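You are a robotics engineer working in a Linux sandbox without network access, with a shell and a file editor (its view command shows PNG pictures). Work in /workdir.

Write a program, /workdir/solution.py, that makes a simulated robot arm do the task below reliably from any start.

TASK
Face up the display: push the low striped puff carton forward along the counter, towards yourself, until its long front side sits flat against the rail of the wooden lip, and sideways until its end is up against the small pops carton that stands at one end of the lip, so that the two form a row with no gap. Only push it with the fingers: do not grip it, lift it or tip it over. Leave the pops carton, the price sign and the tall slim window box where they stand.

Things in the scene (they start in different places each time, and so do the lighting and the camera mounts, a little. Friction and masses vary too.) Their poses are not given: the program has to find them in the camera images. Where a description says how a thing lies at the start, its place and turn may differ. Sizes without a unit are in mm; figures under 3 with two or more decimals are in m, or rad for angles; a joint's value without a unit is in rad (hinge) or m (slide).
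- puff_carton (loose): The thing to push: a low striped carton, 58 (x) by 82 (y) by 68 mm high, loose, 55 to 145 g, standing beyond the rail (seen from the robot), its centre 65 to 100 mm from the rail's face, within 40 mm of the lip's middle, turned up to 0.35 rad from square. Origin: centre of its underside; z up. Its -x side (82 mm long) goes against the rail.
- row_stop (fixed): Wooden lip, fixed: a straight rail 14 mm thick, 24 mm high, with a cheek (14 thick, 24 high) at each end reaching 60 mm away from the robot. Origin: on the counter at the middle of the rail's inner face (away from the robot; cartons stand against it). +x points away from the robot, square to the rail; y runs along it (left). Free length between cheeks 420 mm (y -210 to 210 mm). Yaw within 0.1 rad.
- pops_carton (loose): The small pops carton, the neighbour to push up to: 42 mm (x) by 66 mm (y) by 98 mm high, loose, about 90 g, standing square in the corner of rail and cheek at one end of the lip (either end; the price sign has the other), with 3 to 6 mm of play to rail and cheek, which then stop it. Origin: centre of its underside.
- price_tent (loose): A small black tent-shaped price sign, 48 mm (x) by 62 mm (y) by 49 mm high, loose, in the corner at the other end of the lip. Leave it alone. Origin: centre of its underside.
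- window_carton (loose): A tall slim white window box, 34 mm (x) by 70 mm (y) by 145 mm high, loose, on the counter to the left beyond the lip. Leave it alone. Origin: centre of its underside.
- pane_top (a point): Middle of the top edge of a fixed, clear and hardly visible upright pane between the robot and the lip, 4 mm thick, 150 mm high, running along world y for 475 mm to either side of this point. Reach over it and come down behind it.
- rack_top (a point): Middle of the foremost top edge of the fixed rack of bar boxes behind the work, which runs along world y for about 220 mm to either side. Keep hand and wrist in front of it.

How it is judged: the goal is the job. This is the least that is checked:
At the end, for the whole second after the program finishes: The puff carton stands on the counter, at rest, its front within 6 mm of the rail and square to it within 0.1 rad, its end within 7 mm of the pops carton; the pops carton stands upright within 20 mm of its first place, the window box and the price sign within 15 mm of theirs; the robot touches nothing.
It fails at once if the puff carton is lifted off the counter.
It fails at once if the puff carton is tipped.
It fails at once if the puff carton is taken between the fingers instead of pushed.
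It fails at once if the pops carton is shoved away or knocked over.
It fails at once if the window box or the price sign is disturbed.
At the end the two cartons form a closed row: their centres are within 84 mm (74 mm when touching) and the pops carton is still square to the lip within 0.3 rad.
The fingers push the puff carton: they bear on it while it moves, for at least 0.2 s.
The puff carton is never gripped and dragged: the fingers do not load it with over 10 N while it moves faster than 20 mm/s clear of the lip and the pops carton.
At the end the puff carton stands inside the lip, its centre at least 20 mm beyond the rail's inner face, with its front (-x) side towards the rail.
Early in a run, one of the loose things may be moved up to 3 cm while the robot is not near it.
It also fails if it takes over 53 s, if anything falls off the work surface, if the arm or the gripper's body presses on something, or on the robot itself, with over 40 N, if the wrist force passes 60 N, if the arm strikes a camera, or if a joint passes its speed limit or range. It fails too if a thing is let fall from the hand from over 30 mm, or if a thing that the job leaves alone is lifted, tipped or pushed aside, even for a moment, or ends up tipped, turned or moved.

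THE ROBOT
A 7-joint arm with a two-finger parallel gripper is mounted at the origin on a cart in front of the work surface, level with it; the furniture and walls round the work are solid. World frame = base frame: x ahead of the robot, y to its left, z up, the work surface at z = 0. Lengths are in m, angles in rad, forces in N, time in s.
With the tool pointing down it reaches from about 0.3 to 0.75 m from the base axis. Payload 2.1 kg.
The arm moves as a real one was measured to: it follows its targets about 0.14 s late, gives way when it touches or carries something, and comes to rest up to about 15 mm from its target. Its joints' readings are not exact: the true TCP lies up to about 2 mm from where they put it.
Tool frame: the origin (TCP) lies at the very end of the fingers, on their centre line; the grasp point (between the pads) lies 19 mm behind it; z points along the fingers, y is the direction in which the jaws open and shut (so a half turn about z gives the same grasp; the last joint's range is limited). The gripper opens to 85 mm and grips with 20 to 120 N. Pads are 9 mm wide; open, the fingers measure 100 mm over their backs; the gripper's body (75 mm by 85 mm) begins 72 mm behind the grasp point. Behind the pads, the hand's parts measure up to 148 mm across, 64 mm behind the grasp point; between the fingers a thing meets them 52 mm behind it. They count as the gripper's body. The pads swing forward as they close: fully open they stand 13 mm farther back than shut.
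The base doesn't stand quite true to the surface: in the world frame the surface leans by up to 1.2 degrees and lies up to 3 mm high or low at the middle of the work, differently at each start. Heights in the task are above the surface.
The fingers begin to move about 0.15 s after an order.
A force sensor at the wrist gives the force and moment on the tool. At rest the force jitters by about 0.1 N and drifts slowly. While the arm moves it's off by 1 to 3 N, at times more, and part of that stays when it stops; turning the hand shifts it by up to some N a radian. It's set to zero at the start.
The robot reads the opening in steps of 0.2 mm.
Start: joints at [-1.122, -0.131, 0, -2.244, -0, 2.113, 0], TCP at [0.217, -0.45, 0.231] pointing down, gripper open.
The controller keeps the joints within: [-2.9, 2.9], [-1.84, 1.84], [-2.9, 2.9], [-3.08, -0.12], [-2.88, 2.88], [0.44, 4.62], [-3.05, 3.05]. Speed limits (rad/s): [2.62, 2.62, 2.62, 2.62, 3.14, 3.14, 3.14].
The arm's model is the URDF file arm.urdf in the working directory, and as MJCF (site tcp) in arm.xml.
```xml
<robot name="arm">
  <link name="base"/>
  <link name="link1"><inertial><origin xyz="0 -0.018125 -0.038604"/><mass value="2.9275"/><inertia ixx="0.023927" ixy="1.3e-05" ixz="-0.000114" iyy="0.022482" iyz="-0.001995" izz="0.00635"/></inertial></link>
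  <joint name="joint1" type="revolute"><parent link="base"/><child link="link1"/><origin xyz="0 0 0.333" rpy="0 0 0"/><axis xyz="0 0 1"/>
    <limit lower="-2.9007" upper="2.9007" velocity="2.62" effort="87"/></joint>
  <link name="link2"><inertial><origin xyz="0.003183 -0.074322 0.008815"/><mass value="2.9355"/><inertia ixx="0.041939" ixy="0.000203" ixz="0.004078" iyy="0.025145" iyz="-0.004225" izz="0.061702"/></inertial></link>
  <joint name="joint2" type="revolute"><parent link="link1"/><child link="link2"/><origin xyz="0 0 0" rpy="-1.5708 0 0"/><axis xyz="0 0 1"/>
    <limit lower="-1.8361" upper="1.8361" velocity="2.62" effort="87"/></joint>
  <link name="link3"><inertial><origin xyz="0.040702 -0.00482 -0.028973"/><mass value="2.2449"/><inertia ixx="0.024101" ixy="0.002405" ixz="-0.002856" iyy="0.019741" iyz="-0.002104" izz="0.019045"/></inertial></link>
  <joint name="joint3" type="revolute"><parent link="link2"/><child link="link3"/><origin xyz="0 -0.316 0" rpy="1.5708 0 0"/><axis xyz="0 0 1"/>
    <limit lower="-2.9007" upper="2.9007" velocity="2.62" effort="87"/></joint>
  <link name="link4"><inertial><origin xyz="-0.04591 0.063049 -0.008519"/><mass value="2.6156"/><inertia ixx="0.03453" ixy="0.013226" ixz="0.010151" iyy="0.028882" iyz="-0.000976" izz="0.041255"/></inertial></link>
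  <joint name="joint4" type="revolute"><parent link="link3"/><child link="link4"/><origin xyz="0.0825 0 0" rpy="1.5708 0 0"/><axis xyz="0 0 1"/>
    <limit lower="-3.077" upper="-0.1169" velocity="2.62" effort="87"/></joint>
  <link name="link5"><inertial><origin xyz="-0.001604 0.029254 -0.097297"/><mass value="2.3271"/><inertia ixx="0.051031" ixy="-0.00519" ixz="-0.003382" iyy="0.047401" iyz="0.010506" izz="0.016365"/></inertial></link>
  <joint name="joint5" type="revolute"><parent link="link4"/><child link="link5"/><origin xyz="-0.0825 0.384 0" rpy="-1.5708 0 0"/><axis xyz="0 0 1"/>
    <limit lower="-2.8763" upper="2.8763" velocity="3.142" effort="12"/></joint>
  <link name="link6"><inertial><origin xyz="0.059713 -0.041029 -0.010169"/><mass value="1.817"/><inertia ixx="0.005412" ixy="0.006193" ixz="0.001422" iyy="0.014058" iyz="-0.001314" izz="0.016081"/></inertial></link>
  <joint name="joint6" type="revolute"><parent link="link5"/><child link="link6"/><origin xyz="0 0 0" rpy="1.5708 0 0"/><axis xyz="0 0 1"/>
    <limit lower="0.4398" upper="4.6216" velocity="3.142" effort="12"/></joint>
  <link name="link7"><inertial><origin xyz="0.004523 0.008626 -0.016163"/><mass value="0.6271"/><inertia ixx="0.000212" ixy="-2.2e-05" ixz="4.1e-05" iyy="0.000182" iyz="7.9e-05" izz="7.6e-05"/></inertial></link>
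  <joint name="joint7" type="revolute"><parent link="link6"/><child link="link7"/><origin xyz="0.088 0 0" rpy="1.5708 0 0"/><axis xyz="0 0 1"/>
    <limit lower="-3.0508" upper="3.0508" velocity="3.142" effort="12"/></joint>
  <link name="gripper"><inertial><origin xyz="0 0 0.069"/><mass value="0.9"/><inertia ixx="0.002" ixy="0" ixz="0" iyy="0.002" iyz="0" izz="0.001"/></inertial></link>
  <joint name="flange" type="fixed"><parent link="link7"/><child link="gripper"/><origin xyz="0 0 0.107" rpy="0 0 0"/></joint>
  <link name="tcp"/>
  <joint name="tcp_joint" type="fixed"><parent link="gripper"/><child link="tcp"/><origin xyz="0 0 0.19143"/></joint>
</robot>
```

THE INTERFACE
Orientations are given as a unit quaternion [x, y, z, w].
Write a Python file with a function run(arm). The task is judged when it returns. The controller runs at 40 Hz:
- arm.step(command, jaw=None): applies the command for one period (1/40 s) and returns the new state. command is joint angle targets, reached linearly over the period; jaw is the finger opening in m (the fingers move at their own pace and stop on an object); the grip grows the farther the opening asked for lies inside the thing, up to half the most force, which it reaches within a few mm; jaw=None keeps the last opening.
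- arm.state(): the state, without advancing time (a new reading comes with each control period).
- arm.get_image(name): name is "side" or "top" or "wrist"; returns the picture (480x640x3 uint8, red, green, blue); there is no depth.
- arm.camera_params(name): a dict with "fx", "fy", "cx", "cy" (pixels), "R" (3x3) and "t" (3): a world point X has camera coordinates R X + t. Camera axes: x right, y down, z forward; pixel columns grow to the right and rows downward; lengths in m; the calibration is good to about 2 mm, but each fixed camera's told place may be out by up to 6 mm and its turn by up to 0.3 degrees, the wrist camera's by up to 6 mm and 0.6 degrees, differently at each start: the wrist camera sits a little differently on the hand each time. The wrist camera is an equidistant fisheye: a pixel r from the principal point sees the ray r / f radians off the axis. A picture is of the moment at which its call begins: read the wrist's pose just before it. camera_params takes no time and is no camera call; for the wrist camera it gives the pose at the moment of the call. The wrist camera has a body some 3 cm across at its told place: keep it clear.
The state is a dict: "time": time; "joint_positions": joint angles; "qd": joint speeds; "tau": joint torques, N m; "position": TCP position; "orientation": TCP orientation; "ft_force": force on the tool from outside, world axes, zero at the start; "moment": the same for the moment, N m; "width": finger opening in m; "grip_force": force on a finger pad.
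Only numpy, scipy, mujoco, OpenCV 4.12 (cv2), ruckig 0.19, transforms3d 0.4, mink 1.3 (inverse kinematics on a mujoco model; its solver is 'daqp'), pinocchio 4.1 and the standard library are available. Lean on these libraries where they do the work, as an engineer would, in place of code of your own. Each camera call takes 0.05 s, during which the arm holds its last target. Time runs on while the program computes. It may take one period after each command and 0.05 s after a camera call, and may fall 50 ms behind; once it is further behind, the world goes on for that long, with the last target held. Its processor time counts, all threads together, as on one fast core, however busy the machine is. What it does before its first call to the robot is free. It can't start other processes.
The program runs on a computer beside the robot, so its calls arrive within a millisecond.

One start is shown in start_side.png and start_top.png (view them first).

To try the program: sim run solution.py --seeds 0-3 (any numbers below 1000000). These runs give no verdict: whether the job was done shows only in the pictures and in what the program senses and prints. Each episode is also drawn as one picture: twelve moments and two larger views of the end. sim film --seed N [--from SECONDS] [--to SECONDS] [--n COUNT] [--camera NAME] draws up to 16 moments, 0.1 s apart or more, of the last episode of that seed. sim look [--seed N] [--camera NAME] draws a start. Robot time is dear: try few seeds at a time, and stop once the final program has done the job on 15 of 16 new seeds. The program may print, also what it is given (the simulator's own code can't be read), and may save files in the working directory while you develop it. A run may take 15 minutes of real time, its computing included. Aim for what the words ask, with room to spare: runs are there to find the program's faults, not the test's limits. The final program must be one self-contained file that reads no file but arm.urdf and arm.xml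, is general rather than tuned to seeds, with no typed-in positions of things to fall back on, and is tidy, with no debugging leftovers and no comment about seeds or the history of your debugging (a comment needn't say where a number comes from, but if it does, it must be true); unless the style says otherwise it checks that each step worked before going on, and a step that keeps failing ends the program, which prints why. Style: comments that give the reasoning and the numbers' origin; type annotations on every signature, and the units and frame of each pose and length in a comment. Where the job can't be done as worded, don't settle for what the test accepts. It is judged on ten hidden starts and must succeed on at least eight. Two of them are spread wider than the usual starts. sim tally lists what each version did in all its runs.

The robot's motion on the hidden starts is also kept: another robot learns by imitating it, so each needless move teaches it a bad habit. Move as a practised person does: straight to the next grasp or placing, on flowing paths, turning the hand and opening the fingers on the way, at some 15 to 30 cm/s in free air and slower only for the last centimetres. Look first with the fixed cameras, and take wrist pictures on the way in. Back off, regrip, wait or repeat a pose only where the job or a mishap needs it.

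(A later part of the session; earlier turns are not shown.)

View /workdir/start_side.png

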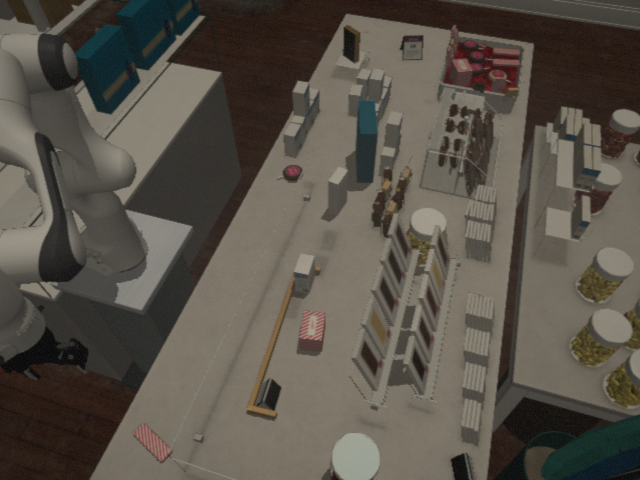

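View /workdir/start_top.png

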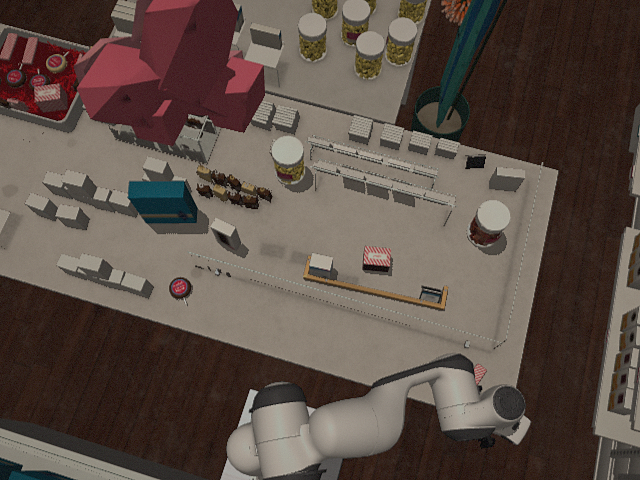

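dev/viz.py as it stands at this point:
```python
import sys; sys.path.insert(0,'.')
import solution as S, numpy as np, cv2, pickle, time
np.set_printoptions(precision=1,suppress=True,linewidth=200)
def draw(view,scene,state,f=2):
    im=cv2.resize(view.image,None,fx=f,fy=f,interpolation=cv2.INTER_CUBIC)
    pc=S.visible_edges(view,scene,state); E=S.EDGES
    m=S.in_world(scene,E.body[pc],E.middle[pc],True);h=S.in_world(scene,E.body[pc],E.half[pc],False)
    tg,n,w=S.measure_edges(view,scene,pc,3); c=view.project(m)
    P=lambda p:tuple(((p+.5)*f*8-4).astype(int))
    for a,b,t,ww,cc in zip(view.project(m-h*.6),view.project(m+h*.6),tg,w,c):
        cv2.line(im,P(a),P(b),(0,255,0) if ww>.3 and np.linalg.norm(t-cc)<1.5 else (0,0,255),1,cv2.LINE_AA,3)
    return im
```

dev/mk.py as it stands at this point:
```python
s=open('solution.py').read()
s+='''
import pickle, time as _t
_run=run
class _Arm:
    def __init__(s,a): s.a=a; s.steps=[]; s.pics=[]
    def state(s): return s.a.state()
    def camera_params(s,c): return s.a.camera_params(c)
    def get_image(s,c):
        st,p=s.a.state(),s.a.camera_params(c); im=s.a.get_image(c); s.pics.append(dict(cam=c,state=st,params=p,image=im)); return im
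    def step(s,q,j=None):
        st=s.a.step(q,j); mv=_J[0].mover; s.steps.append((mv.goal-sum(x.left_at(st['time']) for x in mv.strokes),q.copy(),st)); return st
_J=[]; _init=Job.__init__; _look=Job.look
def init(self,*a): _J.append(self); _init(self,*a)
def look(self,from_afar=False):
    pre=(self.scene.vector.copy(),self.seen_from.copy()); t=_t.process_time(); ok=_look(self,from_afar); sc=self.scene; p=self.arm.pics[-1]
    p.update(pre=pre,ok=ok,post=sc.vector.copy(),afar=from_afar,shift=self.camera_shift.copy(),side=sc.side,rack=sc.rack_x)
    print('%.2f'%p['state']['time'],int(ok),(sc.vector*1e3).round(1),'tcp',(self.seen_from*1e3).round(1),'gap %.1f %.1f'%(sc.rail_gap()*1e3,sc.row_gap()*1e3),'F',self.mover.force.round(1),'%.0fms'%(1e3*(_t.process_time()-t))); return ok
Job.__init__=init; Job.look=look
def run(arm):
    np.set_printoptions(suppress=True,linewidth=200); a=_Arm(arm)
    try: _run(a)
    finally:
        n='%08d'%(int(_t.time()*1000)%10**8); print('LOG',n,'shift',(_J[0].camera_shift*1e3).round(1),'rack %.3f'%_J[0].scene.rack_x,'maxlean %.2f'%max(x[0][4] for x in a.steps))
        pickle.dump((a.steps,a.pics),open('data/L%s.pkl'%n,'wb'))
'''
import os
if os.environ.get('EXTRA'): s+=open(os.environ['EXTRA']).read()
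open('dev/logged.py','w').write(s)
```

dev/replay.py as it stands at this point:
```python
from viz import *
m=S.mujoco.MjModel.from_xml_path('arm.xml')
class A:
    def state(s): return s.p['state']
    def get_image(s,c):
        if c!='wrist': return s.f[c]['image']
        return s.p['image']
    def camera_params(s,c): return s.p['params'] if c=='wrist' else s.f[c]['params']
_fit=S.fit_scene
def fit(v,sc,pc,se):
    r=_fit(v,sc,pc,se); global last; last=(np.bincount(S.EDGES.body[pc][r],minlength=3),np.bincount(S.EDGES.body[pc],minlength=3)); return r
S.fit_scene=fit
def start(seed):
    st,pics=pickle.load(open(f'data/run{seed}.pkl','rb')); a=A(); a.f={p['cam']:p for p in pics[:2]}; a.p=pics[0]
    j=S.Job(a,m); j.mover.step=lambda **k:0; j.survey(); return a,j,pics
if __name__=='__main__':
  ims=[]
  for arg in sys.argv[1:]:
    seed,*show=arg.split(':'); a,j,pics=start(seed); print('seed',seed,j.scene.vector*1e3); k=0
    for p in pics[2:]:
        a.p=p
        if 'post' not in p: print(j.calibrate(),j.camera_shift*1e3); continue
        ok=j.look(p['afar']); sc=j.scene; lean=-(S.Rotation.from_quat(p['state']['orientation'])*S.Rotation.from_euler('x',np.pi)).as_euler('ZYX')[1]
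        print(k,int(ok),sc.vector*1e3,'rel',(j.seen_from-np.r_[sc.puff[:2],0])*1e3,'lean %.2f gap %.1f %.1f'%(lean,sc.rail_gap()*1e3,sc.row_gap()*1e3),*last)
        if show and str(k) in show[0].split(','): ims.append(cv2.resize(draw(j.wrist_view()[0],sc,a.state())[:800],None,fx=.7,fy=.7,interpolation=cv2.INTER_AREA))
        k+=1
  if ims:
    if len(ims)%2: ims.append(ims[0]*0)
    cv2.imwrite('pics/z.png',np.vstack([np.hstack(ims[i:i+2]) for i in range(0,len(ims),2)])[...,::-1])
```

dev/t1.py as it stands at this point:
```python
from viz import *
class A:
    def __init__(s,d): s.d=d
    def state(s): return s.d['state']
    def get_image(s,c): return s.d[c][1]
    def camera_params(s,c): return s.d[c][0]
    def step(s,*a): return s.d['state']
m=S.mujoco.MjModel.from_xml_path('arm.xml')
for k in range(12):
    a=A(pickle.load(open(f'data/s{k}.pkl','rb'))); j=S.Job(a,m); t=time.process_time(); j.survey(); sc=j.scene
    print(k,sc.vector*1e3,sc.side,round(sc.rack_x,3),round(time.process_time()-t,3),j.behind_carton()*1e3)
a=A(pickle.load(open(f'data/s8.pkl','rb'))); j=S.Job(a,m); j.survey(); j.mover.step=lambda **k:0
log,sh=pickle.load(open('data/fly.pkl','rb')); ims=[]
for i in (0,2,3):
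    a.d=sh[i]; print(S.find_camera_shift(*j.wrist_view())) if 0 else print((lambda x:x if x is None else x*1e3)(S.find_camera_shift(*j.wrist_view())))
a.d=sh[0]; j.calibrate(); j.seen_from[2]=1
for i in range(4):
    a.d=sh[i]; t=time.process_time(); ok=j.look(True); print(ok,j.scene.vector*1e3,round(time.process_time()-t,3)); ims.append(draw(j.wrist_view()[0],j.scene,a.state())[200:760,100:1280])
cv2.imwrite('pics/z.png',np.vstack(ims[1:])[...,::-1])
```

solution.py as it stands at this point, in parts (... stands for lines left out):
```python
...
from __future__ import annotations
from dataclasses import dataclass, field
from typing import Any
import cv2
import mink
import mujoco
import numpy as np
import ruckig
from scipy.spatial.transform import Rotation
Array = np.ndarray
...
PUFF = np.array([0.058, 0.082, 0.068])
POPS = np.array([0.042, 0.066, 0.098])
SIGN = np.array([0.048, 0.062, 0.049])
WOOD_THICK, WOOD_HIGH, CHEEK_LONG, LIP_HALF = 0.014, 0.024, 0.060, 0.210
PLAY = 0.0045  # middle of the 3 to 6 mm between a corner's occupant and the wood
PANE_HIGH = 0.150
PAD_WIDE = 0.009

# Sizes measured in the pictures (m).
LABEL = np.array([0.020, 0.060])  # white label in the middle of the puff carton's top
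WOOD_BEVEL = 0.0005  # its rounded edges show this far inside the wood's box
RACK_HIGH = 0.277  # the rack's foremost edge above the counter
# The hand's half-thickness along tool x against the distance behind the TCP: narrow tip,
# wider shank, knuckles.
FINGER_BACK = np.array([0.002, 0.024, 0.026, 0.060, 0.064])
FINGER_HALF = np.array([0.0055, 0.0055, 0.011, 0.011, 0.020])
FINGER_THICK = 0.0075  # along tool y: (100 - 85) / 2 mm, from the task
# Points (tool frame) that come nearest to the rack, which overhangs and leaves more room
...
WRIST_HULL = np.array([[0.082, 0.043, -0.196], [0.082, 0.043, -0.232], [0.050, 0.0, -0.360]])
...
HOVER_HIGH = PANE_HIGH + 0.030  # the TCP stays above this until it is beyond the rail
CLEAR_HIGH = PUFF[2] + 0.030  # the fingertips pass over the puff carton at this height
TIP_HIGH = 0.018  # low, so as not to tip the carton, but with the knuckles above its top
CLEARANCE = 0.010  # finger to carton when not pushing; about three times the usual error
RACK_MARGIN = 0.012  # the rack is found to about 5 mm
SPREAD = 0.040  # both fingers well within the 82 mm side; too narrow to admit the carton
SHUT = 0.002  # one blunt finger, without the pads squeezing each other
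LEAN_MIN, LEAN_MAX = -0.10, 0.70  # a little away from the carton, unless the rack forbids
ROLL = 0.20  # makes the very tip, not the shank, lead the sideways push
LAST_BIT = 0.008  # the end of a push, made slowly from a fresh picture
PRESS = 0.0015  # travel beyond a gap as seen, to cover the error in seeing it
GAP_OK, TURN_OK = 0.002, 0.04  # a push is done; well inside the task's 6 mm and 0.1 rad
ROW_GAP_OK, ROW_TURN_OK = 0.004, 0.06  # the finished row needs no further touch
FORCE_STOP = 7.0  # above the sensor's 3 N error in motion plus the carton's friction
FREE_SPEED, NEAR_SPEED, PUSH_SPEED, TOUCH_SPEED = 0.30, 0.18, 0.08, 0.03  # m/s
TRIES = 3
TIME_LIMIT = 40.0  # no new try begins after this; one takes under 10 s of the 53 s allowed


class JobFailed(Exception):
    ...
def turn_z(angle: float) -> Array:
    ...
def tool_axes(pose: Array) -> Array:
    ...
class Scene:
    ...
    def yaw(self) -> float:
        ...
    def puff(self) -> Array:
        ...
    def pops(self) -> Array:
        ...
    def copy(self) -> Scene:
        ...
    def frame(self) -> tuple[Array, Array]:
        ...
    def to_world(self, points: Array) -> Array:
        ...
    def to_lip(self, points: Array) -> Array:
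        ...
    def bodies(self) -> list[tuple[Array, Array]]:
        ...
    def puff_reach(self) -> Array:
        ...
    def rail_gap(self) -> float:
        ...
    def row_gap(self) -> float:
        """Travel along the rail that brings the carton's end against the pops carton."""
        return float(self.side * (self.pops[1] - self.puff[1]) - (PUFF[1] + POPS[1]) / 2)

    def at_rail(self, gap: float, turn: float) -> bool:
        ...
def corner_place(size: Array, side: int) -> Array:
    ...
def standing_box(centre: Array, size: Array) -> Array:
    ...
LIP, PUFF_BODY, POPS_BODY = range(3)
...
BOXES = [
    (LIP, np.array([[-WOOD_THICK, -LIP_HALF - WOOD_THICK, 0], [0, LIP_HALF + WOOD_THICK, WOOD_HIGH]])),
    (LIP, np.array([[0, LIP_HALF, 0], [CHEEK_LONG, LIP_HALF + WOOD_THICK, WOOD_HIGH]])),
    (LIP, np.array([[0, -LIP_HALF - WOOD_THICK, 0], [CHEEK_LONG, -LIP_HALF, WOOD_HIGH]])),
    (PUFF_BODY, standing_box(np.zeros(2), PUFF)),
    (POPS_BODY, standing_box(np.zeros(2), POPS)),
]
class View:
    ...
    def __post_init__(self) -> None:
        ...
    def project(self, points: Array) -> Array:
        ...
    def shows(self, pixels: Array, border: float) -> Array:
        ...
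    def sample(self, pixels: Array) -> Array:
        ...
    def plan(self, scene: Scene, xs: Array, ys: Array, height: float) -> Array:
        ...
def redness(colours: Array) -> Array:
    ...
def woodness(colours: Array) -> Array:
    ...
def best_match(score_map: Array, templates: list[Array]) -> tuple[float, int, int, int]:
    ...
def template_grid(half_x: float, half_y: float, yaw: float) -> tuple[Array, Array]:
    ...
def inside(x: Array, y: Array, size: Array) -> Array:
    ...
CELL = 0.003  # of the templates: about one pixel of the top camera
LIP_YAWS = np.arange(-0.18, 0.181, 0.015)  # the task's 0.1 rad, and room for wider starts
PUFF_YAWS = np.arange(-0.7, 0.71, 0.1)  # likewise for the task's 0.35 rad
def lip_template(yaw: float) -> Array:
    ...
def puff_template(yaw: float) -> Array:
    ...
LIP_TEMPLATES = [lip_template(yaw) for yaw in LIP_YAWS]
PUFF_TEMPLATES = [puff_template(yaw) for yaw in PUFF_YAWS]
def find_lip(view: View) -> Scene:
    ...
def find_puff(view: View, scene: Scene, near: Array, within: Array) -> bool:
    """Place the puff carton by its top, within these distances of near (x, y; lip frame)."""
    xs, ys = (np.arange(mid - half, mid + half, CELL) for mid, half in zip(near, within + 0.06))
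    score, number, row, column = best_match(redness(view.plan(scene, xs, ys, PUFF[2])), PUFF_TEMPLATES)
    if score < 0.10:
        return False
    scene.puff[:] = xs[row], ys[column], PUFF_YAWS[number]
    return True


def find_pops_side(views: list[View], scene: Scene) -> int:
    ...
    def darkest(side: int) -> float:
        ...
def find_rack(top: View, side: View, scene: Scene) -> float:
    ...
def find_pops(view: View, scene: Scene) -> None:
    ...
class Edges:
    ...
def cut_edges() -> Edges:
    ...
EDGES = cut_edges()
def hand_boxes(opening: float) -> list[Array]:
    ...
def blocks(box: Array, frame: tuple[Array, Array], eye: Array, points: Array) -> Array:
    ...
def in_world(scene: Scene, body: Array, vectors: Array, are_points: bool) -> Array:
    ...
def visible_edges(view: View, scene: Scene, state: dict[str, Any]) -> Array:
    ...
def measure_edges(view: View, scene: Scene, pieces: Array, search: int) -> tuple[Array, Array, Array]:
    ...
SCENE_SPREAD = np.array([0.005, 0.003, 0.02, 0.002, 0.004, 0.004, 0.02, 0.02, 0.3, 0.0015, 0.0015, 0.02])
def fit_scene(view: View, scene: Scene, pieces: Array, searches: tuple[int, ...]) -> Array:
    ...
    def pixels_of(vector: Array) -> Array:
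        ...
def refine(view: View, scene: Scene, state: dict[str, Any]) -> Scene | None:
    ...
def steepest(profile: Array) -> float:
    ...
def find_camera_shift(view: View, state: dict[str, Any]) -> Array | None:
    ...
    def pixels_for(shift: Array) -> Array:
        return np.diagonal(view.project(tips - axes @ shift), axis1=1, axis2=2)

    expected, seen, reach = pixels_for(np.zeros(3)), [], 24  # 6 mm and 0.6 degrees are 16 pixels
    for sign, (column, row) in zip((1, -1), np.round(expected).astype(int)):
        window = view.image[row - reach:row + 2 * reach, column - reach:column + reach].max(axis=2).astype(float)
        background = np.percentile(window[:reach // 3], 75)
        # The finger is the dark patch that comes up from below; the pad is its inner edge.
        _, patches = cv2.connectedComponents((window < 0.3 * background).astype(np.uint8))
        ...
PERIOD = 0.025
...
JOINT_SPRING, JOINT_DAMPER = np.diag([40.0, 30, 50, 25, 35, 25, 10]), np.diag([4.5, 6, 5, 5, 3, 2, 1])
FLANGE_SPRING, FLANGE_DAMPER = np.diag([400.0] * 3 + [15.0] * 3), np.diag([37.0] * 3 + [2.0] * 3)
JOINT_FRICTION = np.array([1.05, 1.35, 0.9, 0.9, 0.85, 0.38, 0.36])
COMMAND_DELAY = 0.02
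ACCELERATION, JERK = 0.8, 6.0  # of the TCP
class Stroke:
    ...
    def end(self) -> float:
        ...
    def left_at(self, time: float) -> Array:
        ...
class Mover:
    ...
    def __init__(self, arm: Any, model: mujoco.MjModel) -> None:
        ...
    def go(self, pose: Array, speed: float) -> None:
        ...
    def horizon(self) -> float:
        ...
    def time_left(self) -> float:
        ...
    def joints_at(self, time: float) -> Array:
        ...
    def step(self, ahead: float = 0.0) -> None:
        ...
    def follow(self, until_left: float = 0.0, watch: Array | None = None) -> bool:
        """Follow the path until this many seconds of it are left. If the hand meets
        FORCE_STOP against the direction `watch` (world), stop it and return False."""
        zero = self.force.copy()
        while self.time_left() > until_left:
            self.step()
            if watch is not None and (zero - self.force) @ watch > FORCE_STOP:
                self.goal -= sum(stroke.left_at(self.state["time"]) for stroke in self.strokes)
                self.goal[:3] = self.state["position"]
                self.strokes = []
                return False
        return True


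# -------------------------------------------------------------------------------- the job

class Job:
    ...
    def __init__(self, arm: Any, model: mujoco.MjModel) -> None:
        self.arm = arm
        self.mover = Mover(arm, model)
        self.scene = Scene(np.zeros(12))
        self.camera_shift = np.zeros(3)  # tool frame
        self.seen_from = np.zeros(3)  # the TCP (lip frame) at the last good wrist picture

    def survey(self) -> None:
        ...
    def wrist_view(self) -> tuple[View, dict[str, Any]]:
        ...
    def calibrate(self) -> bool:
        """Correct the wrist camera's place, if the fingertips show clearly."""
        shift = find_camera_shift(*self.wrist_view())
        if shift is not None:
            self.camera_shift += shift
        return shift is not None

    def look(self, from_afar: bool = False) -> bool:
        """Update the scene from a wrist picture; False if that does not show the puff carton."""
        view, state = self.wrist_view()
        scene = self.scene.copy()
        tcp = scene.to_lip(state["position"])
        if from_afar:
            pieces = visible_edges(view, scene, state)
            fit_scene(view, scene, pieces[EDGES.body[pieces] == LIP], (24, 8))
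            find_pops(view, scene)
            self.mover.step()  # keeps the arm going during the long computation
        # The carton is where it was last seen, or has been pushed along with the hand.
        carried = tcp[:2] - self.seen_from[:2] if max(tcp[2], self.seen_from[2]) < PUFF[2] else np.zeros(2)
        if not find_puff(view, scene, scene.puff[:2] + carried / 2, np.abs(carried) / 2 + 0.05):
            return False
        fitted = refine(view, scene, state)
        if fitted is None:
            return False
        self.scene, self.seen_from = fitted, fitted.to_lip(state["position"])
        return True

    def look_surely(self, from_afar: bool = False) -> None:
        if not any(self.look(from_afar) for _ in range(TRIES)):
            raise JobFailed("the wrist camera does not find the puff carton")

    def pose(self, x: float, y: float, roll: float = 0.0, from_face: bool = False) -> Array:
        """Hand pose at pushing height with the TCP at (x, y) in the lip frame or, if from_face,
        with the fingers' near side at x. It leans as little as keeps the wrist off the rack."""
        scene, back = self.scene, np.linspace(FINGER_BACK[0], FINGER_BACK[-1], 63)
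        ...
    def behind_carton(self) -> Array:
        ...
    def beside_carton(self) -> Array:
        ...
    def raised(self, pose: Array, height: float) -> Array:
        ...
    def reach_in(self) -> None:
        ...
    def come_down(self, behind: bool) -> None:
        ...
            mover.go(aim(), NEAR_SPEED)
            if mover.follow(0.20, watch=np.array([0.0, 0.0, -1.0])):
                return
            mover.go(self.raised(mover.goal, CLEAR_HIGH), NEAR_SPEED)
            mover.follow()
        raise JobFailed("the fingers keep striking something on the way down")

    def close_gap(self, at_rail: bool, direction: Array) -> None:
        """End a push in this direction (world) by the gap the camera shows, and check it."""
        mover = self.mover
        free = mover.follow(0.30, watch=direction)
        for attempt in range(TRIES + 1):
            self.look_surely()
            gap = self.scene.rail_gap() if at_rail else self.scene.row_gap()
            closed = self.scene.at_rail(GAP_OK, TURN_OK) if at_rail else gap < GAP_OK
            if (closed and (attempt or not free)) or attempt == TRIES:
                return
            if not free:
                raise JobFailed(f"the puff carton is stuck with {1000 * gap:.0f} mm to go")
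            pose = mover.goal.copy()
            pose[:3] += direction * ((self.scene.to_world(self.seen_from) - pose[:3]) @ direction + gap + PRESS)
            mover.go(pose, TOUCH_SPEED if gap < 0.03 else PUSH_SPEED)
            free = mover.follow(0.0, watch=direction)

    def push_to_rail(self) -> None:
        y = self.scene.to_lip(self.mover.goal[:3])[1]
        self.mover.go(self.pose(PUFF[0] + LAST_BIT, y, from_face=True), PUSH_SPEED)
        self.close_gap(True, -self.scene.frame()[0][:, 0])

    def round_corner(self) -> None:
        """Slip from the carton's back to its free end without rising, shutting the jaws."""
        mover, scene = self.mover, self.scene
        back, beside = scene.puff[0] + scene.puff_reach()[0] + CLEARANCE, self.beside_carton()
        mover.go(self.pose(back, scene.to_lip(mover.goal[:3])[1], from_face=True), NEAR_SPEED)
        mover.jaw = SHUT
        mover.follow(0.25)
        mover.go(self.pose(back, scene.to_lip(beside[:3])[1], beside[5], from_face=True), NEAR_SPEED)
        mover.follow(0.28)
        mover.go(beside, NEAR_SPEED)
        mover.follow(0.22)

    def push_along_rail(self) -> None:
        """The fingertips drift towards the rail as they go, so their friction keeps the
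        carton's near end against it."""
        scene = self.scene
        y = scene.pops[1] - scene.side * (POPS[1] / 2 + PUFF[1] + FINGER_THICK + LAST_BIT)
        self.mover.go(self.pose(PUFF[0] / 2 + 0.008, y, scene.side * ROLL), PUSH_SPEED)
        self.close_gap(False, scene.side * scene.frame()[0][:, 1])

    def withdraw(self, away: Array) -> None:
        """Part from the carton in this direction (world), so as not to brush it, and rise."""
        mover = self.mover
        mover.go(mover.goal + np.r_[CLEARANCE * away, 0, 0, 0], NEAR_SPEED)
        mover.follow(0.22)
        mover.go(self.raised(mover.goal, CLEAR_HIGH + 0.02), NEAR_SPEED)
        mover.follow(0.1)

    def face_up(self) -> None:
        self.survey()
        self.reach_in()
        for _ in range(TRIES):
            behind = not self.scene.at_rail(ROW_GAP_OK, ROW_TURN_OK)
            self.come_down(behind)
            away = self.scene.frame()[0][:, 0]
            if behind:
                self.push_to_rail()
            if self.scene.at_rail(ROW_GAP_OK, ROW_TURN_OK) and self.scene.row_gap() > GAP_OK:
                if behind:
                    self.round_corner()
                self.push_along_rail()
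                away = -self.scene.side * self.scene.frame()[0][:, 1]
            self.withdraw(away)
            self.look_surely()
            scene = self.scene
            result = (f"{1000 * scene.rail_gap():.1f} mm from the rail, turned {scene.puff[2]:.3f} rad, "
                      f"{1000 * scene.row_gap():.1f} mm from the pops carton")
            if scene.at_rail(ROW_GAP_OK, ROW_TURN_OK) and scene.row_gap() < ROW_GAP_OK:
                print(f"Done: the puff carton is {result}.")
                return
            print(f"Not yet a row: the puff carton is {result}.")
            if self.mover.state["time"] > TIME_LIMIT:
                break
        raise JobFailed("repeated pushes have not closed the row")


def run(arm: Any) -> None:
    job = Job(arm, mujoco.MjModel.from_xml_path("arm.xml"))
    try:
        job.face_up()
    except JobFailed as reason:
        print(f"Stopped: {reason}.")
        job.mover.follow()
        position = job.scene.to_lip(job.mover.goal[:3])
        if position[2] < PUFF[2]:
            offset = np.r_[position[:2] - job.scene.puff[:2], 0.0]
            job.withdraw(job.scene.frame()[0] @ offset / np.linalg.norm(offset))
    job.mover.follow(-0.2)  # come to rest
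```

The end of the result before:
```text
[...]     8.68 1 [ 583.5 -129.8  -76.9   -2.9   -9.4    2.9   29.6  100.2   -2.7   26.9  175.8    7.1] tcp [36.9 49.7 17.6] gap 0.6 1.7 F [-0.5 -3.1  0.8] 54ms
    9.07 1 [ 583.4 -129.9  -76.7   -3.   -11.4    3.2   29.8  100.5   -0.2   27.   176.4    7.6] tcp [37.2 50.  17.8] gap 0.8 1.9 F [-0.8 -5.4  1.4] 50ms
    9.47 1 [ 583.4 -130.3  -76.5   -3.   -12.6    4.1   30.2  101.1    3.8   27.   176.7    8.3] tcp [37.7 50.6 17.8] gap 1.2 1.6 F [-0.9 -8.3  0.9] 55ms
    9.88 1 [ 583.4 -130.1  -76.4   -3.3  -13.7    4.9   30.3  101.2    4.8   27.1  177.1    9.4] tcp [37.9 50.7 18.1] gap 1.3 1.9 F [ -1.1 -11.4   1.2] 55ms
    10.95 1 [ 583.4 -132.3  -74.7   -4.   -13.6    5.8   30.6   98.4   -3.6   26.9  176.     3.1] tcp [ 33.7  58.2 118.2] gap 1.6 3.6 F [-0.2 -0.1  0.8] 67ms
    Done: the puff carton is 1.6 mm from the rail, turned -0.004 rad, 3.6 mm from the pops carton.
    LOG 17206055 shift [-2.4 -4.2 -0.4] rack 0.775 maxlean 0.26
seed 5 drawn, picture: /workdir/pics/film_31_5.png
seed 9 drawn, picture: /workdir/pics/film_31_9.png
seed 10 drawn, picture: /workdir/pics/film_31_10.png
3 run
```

```bash
cd /workdir; python - <<'E'
import pickle,cv2,numpy as np
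ims=[p['image'] for p in pickle.load(open('data/run9.pkl','rb'))[1][2:5]]+[pickle.load(open('data/run5.pkl','rb'))[1][k]['image'] for k in (2,3)]+[pickle.load(open('data/run10.pkl','rb'))[1][3]['image']]
ims=[cv2.resize(i[200:400,170:470],None,fx=2,fy=2) for i in ims[:4]]+[cv2.resize(i[:426],(600,400)) for i in ims[4:]]
cv2.imwrite('pics/z.png',np.vstack([np.hstack(ims[i:i+2]) for i in (0,2,4)])[...,::-1])
E
```

View /workdir/pics/z.png

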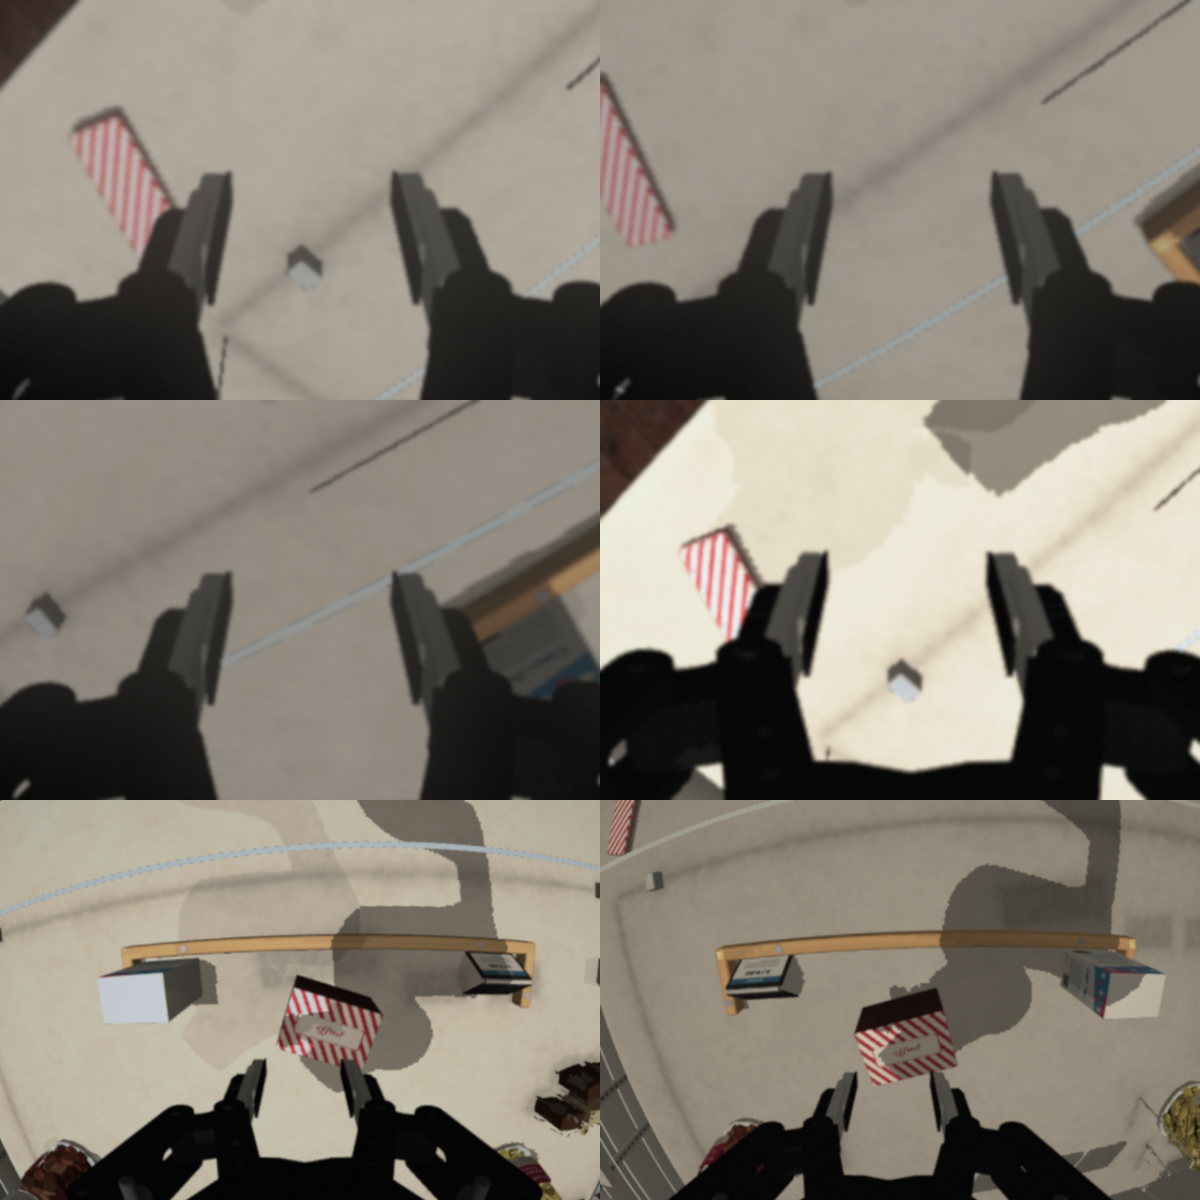

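```bash
cd /workdir; python - <<'E'
s=open('solution.py').read()
s=s.replace('''        background = np.percentile(window[:reach // 3], 75)
''','''        black, background = np.percentile(window, 2), np.percentile(window[:reach // 3], 75)  # glare lifts the black
''').replace("(window < 0.3 * background)","(window < black + 0.35 * (background - black))")
s=s.replace('''    score, number, row, column = best_match(redness(view.plan(scene, xs, ys, PUFF[2])), PUFF_TEMPLATES)
    if score < 0.10:
        return False
    scene.puff[:] = xs[row], ys[column], PUFF_YAWS[number]
    return True''','''    score, number, row, column = best_match(redness(view.plan(scene, xs, ys, PUFF[2])), PUFF_TEMPLATES)
    if score < 0.06:
        return False
    scene.puff[:] = xs[row], ys[column], PUFF_YAWS[number]
    return True''')
a=s.index("    def look(self"); b=s.index("    def look_surely")
s=s[:a]+'''    def look(self, from_afar: bool = False) -> bool:
        """Update the scene from a wrist picture; False if that does not show the puff carton.
        Control steps between the stages keep the arm going during the computation."""
        view, state = self.wrist_view()
        if from_afar:
            pieces = visible_edges(view, self.scene, state)
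            fit_scene(view, self.scene, pieces[EDGES.body[pieces] == LIP], (24, 8, 4))
            find_pops(view, self.scene)
            self.mover.step()
        scene = self.scene.copy()
        tcp = scene.to_lip(state["position"])
        # The carton is near where it was last seen, or has been pushed along with the hand.
        carried = tcp[:2] - self.seen_from[:2] if max(tcp[2], self.seen_from[2]) < PUFF[2] else np.zeros(2)
        if not find_puff(view, scene, scene.puff[:2] + carried / 2, np.abs(carried) / 2 + (0.05 if from_afar else 0.025)):
            return False
        self.mover.step()
        fitted = refine(view, scene, state)
        if fitted is None:
            return False
        self.scene, self.seen_from = fitted, fitted.to_lip(state["position"])
        return True

'''+s[b:]
s=s.replace('''            if watch is not None and (zero - self.force) @ watch > FORCE_STOP:
                self.goal -= sum(stroke.left_at(self.state["time"]) for stroke in self.strokes)
                self.goal[:3] = self.state["position"]
                self.strokes = []
                return False
        return True
''','''            if watch is not None and (zero - self.force) @ watch > FORCE_STOP:
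                self.stop()
                return False
        return True

    def stop(self) -> None:
        """Make the place where the hand is its goal, so that it presses no further."""
        self.goal -= sum(stroke.left_at(self.state["time"]) for stroke in self.strokes)
        self.goal[:3] = self.state["position"]
        self.strokes = []
''')
s=s.replace('''            if (closed and (attempt or not free)) or attempt == TRIES:
                return''','''            if (closed and (attempt or not free)) or attempt == TRIES:
                mover.stop()
                return''')
s=s.replace('''        mover.go(mover.goal + np.r_[CLEARANCE * away, 0, 0, 0], NEAR_SPEED)
        mover.follow(0.22)
''','''        mover.go(mover.goal + np.r_[1.2 * CLEARANCE * away, 0, 0, 0], NEAR_SPEED)
        mover.follow(0.15)  # rising while still in touch would lift the carton's end
''')
s=s.replace('''        return float(self.side * (self.pops[1] - self.puff[1]) - (PUFF[1] + POPS[1]) / 2)''','''        return float(self.side * (self.pops[1] - self.puff[1]) - (PUFF[1] + POPS[1]) / 2 - TOUCHING)''')
s=s.replace('''RACK_HIGH =''','''TOUCHING = 0.0012  # the gap that the fit shows between cartons pressed firmly together
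RACK_HIGH =''',1)
s=s.replace("GAP_OK, TURN_OK = 0.002, 0.04","GAP_OK, TURN_OK = 0.0015, 0.03").replace("ROW_GAP_OK, ROW_TURN_OK = 0.004, 0.06","ROW_GAP_OK, ROW_TURN_OK = 0.003, 0.05")
open('solution.py','w').write(s)
E
python dev/replay.py 5:0 | head -5;  python dev/replay.py 9 | head -9
cat > dev/stress.py <<'E'
from replay import *
import copy
rng=np.random.default_rng(0)
def degrade(im,mode):
    x=im.astype(np.float32)
    if mode==1: x=x*.75+45
    if mode==2: x=x*.5+rng.normal(0,3,x.shape)
    if mode==3: x=cv2.GaussianBlur(x*1.3,(0,0),1.0)
    if mode==4: x=x*[1.1,1,.82]
    if mode==5: x=x*[.88,1,1.12]
    return np.clip(x,0,255).astype(np.uint8)
for seed in sys.argv[1:]:
  base=None
  for mode in range(8):
    a,j,pics=start(seed); pics=copy.deepcopy([p for p in pics if p['state']['time']<9])
    for p in pics: p['image']=degrade(p['image'],mode)
    a.f={p['cam']:p for p in pics[:2]}
    try: j.survey()
    except S.JobFailed as e: print(seed,mode,e); continue
    if mode>5:
        for sl in (slice(6,8),slice(9,11)): t=rng.uniform(0,6.28); j.scene.vector[sl]+=.03*np.array([np.cos(t),np.sin(t)])
    out=[];oks=''
    for p in pics[2:]:
        a.p=p
        if 'post' not in p: oks+='C' if j.calibrate() else 'c'; continue
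        oks+=str(int(j.look(p['afar']))); sc=j.scene; out.append([*sc.bodies()[1][1],sc.puff[2]/10,sc.rail_gap(),sc.row_gap()])
    out=np.array(out)*1e3
    if base is None: base=out
    print(seed,mode,oks,sc.side,round(sc.rack_x,3),abs(out-base)[1:].max(0))
E
python dev/stress.py 1 2 5 7 8 9 10
```

```text
seed 5 [ 532.    15.   -45.     0.     0.     0.    64.   -12.  -300.    25.5 -172.5    0. ]
True [ 4.6  1.  -1.3]
0 0 [ 535.5   21.1  -57.9   -0.5    0.9    1.5   64.   -12.  -300.    25.5 -171.     0. ] rel [-64.  12.   0.] lean -0.00 gap 35.0 83.8 [38 15 11] [40 27 18]
1 1 [ 535.    20.6  -53.3   -2.3   -1.7    4.9   65.6  -10.4 -324.4   26.4 -173.4   13.4] rel [ 29.7  -9.8 133.3] lean -0.05 gap 36.6 87.9 [31 13 11] [36 16 18]
2 1 [ 534.8   18.2  -53.4   -4.5   -2.9    5.6   49.1  -12.4 -190.1   26.1 -174.1   15.2] rel [40.1 -4.7 20.7] lean -0.08 gap 20.1 86.5 [27 15  6] [27 15  6]
seed 9 [ 592.   -27.    60.     0.     0.     0.    91.    33.   300.    25.5 -172.5    0. ]
True [0.2 2.1 0.7]
True [0.4 2.1 1. ]
True [0.5 2.1 1.3]
0 1 [ 586.5  -25.5   49.2   -1.3    0.5    1.9   90.7   34.9  292.2   27.1 -173.3    2.5] rel [-42.5 -20.1 181.9] lean 0.12 gap 61.7 133.0 [39 19 14] [40 29 22]
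1 1 [ 585.6  -24.1   46.3   -1.8   -2.2    2.5   91.7   32.4  298.1   26.4 -173.6    6.2] rel [ 41.4   9.8 124.7] lean 0.26 gap 62.7 130.9 [26 18  3] [27 30  8]
2 0 [ 585.6  -24.1   46.3   -1.8   -2.2    2.5   91.7   32.4  298.1   26.4 -173.6    6.2] rel [ 41.4   9.8 124.7] lean -0.03 gap 62.7 130.9 [31  7  1] [32 20  2]
3 0 [ 585.6  -24.1   46.3   -1.8   -2.2    2.5   91.7   32.4  298.1   26.4 -173.6    6.2] rel [ 41.4   9.8 124.7] lean -0.09 gap 62.7 130.9 [26  5  2] [31 20  2]
4 0 [ 585.6  -24.1   46.3   -1.8   -2.2    2.5   91.7   32.4  298.1   26.4 -173.6    6.2] rel [ 41.4   9.8 124.7] lean -0.10 gap 62.7 130.9 [26  5  2] [31 20  2]
1 0 C1111000 1 0.775 [0. 0. 0. 0. 0. 0.]
1 1 C1111000 1 0.777 [0.1 0.1 0.2 0.5 0.2 0.4]
1 2 C1111000 1 0.77 [0.2 0.2 0.4 0.3 0.2 0.4]
1 3 C1111000 1 0.776 [0.3 0.1 0.6 0.5 0.4 0.9]
1 4 C1111000 1 0.775 [0.4 0.6 2.6 0.3 0.6 3.2]
1 5 C1111000 1 0.775 [0.2 0.  0.2 0.3 0.2 0.7]
1 6 C1111000 1 0.775 [0.2 0.  0.2 0.6 0.2 0.1]
1 7 C1111000 1 0.775 [0.1 0.  0.1 0.3 0.1 0.4]
2 0 C111111110000 -1 0.773 [0. 0. 0. 0. 0. 0.]
2 1 C111111110000 -1 0.779 [ 0.1  0.1  0.1  0.2  0.2 11.9]
2 2 C111111110000 -1 0.773 [0.2 0.1 0.6 0.2 0.2 2.5]
2 3 C111111110000 -1 0.777 [ 0.5  0.1  0.5  0.3  0.5 11.9]
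2 4 C111111110000 -1 0.773 [0.2 0.2 0.3 0.2 0.4 2.5]
2 5 C111111110000 -1 0.773 [0.2 0.1 0.3 0.5 0.4 7.2]
2 6 C111111110000 -1 0.773 [ 0.3  0.1  0.3  0.6  1.1 23.5]
2 7 C111111110000 -1 0.773 [ 0.3  0.2  0.2  0.7  1.3 22.9]
5 0 C0111100000 -1 0.764 [0. 0. 0. 0. 0. 0.]
5 1 C0111100000 -1 0.769 [1.7 0.4 2.3 0.6 2.2 1. ]
5 2 C0111100000 -1 0.763 [0.5 0.  0.3 1.5 0.6 0.3]
5 3 C0111100000 -1 0.768 [0.4 0.2 0.3 1.4 0.4 0.5]
5 4 C0111100000 -1 0.764 [1.6 0.5 1.4 0.6 2.  0.7]
5 5 C0111100000 -1 0.764 [0.5 0.1 0.4 0.9 0.5 0.2]
5 6 C0111100000 -1 0.764 [0.6 0.1 0.8 1.6 0.7 0.6]
5 7 C0111100000 -1 0.764 [0.4 0.2 0.2 1.4 0.6 0.3]
7 0 C1111110000 1 0.771 [0. 0. 0. 0. 0. 0.]
7 1 C1111110000 1 0.772 [0.2 0.2 0.5 0.8 0.3 2.1]
7 2 C1111110000 1 0.77 [0.3 0.1 0.3 0.6 0.5 0.7]
7 3 C1111110000 1 0.774 [0.2 0.1 0.4 1.  0.7 0.3]
7 4 C1111110000 1 0.771 [0.5 0.1 1.1 0.8 0.6 0.3]
7 5 C1111110000 1 0.771 [0.1 0.  0.2 0.4 0.1 0.7]
7 6 C1111110000 1 0.771 [0.4 0.1 0.4 0.7 0.6 0.5]
7 7 C1111110000 1 0.771 [ 0.3  0.3  0.4  0.9  0.6 34.2]
8 0 C1111111110000 -1 0.772 [0. 0. 0. 0. 0. 0.]
8 1 the pops carton cannot be told from the price sign
8 2 C1111111110000 -1 0.768 [0.2 0.2 0.7 0.4 0.3 0.9]
8 3 the pops carton cannot be told from the price sign
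8 4 C1111111110000 -1 0.773 [0.2 0.1 0.9 0.6 0.5 0.9]
8 5 C1111111110000 -1 0.772 [0.1 0.1 0.2 0.3 0.8 0.2]
8 6 C1111111110000 -1 0.772 [ 0.1  0.1  0.3  2.4  6.3 29.6]
8 7 C1111111110000 -1 0.772 [ 0.2  0.1  0.3  2.   4.6 31.3]
9 0 CCC110000 -1 0.777 [0. 0. 0. 0. 0. 0.]
9 1 the pops carton cannot be told from the price sign
9 2 CCC110000 -1 0.776 [0.1 0.  0.2 0.5 0.1 0. ]
9 3 CCC110000 -1 0.778 [0.3 0.  0.3 0.4 0.1 0.6]
9 4 CCC110000 -1 0.776 [0.2 0.1 0.2 0.4 0.5 0.4]
9 5 CCC110000 -1 0.777 [0.1 0.  0.3 0.1 0.1 0.4]
9 6 CCC100000 -1 0.777 [1.1 0.9 1.3 1.1 1.1 1.8]
9 7 CCC110000 -1 0.777 [0.1 0.1 0.  0.4 0.1 0.4]
10 0 C11110000 1 0.775 [0. 0. 0. 0. 0. 0.]
10 1 the pops carton cannot be told from the price sign
10 2 C11110000 1 0.77 [0.7 0.3 1.9 0.3 0.4 1.7]
10 3 C11110000 1 0.778 [0.4 0.  0.6 0.3 0.2 0.6]
10 4 C10110000 1 0.775 [0.8 0.3 2.5 0.2 0.8 2.5]
10 5 C11110000 1 0.775 [0.1 0.1 0.5 0.1 0.1 0.7]
10 6 C11110000 1 0.775 [0.1 0.  0.3 0.2 0.2 0.3]
10 7 C11110000 1 0.775 [0.1 0.  0.3 0.3 0.2 0.3]
```

```bash
cd /workdir; python - <<'E'
s=open('solution.py').read()
s=s.replace('''        tcp = scene.to_lip(state["position"])
        # The carton is near where it was last seen, or has been pushed along with the hand.
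        carried = tcp[:2] - self.seen_from[:2] if max(tcp[2], self.seen_from[2]) < PUFF[2] else np.zeros(2)
        if not find_puff(view, scene, scene.puff[:2] + carried / 2, np.abs(carried) / 2 + (0.05 if from_afar else 0.025)):
''','''        near, tcp = scene.puff[:2].copy(), scene.to_lip(state["position"])[:2]
        if self.pushing is not None:  # the carton has at least kept ahead of the fingers
            ahead = np.abs(self.pushing) @ PUFF[:2] / 2 + FINGER_THICK
            near += self.pushing * max(0.0, (tcp - near) @ self.pushing + ahead)
        if not find_puff(view, scene, near, np.full(2, 0.05 if from_afar else 0.035)):
''')
s=s.replace('''        self.seen_from = np.zeros(3)  # the TCP (lip frame) at the last good wrist picture
''','''        self.seen_from = np.zeros(3)  # the TCP (world) at the last good wrist picture
        self.pushing: Array | None = None  # direction (x, y; lip frame) of the push under way
''')
s=s.replace('fitted, fitted.to_lip(state["position"])','fitted, state["position"]')
a=s.index("    def close_gap"); b=s.index("    def round_corner")
s=s[:a]+'''    def push(self, pose: Array, to_rail: bool) -> None:
        """Push, to the rail or along it, as far as this hand pose, which is a little short of
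        the end. Then finish by the gap that the camera shows, and check that it has closed."""
        mover = self.mover
        self.pushing = np.array([-1.0, 0.0] if to_rail else [0.0, self.scene.side])
        direction = self.scene.frame()[0][:, :2] @ self.pushing  # world
        mover.go(pose, PUSH_SPEED)
        free = mover.follow(0.35, watch=direction)
        for attempt in range(TRIES + 1):
            self.look_surely()
            gap = self.scene.rail_gap() if to_rail else self.scene.row_gap()
            closed = self.scene.at_rail(GAP_OK, TURN_OK) if to_rail else gap < GAP_OK
            if (closed and attempt > 0) or not free or attempt == TRIES:
                break
            travel = (self.seen_from - mover.goal[:3]) @ direction + max(gap, 0.0) + PRESS
            mover.go(mover.goal + np.r_[travel * direction, 0, 0, 0], TOUCH_SPEED if travel < 0.02 else PUSH_SPEED)
            free = mover.follow(watch=direction)
        mover.stop()

    def push_to_rail(self) -> None:
        y = self.scene.to_lip(self.mover.goal[:3])[1]
        self.push(self.pose(PUFF[0] + LAST_BIT, y, from_face=True), to_rail=True)

'''+s[b:]
s=s.replace('''        self.mover.go(self.pose(PUFF[0] / 2 + 0.008, y, scene.side * ROLL), PUSH_SPEED)
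        self.close_gap(False, scene.side * scene.frame()[0][:, 1])''','''        self.push(self.pose(PUFF[0] / 2 + 0.008, y, scene.side * ROLL), to_rail=False)''')
a=s.index("    def withdraw"); b=s.index("    def face_up")
s=s[:a]+'''    def withdraw(self) -> None:
        """Part from the carton, back the way of the last push, and rise."""
        mover = self.mover
        if self.pushing is not None:
            away = -self.scene.frame()[0][:, :2] @ self.pushing
            mover.go(mover.goal + np.r_[1.2 * CLEARANCE * away, 0, 0, 0], NEAR_SPEED)
            mover.follow(0.15)  # rising while still in touch would lift the carton's end
            self.pushing = None
        mover.go(self.raised(mover.goal, CLEAR_HIGH + 0.02), NEAR_SPEED)
        mover.follow(0.1)

'''+s[b:]
s=s.replace('''            away = self.scene.frame()[0][:, 0]
''','').replace('''                away = -self.scene.side * self.scene.frame()[0][:, 1]
''','').replace("self.withdraw(away)","self.withdraw()")
s=s.replace('''        job.mover.follow()
        position = job.scene.to_lip(job.mover.goal[:3])
        if position[2] < PUFF[2]:
            offset = np.r_[position[:2] - job.scene.puff[:2], 0.0]
            job.withdraw(job.scene.frame()[0] @ offset / np.linalg.norm(offset))
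''','''        job.mover.follow()
        if job.mover.goal[2] < PUFF[2]:  # do not leave the fingers among the cartons
            job.withdraw()
''')
open('solution.py','w').write(s)
s=open('dev/mk.py').read()
s=s.replace("(self.seen_from*1e3)","(sc.to_lip(self.seen_from)*1e3)")
open('dev/mk.py','w').write(s)
s=open('dev/replay.py').read()
s=s.replace("(j.seen_from-np","(sc.to_lip(j.seen_from)-np")
s=s.replace("j.survey(); return","""j.survey(); lk=j.look
    def look(afar):
        s=a.state(); j.pushing=None if s['position'][2]>.06 else np.array([-1.,0] if s['width']>.02 else [0.,j.scene.side]); return lk(afar)
    j.look=look; return""")
open('dev/replay.py','w').write(s)
E
cat > dev/side.py <<'E'
from viz import *
for k in range(12):
    d=pickle.load(open(f'data/s{k}.pkl','rb')); V=[S.View(d[c][1],d[c][0],False) for c in('top','side')]; sc=S.find_lip(V[0]); side=S.find_pops_side(V,sc); o=[]
    for v in V:
        for h,sp,pc in((.025,.02,15),(.035,.028,5),(.098,.014,5)):
            span=np.linspace(-sp,sp,21); f=lambda sd:np.percentile(v.plan(sc,S.corner_place(S.SIGN,sd)[0]+span,S.corner_place(S.SIGN,sd)[1]+span,h).max(2),pc)
            o.append('%3d/%3d'%(f(side),f(-side)))
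    print(k,side,*o)
E
python dev/side.py; python - <<'E'
import sys; sys.path.insert(0,'dev')
from replay import *
a,j,pics=start(5); a.p=pics[2]; j.calibrate(); a.p=pics[3]; j.look(True); v,st=j.wrist_view(); sc=j.scene.copy(); S.find_puff(v,sc,sc.puff[:2],np.full(2,.05)); S.fit_scene(v,sc,S.visible_edges(v,sc,st),(11,6,3))
cv2.imwrite('pics/z.png',draw(v,sc,st,6)[1000:1900,1600:2600,::-1])
E
```

View /workdir/pics/z.png

```text
0 -1  82/ 48  75/ 30 188/ 28  71/ 22  67/ 21 137/ 54
1 1  76/ 42  66/ 28 187/ 24  79/ 25  77/ 23 153/ 94
2 -1  71/ 51  64/ 38 198/ 29  68/ 24  67/ 23 173/ 88
3 -1  79/ 46  71/ 27 187/ 23  65/ 23  61/ 20 160/105
4 1  72/ 40  58/ 24 172/ 17  65/ 44  62/ 43 138/ 72
5 -1  64/ 42  56/ 30 172/ 18  56/ 20  54/ 20 155/107
6 -1  76/ 56  71/ 49 150/ 47  68/ 22  65/ 20 139/ 80
7 1  57/ 32  49/ 20 157/ 17  72/ 26  70/ 25  81/ 63
8 -1  72/ 53  63/ 42 178/ 43  73/ 52  71/ 51 152/126
9 -1  69/ 48  61/ 38 178/ 40  77/ 47  72/ 46  90/ 90
10 1  97/ 57  89/ 44 191/ 41  91/ 62  88/ 61 152/ 81
11 1  78/ 47  69/ 34 187/ 53  76/ 50  74/ 49 116/ 70
```

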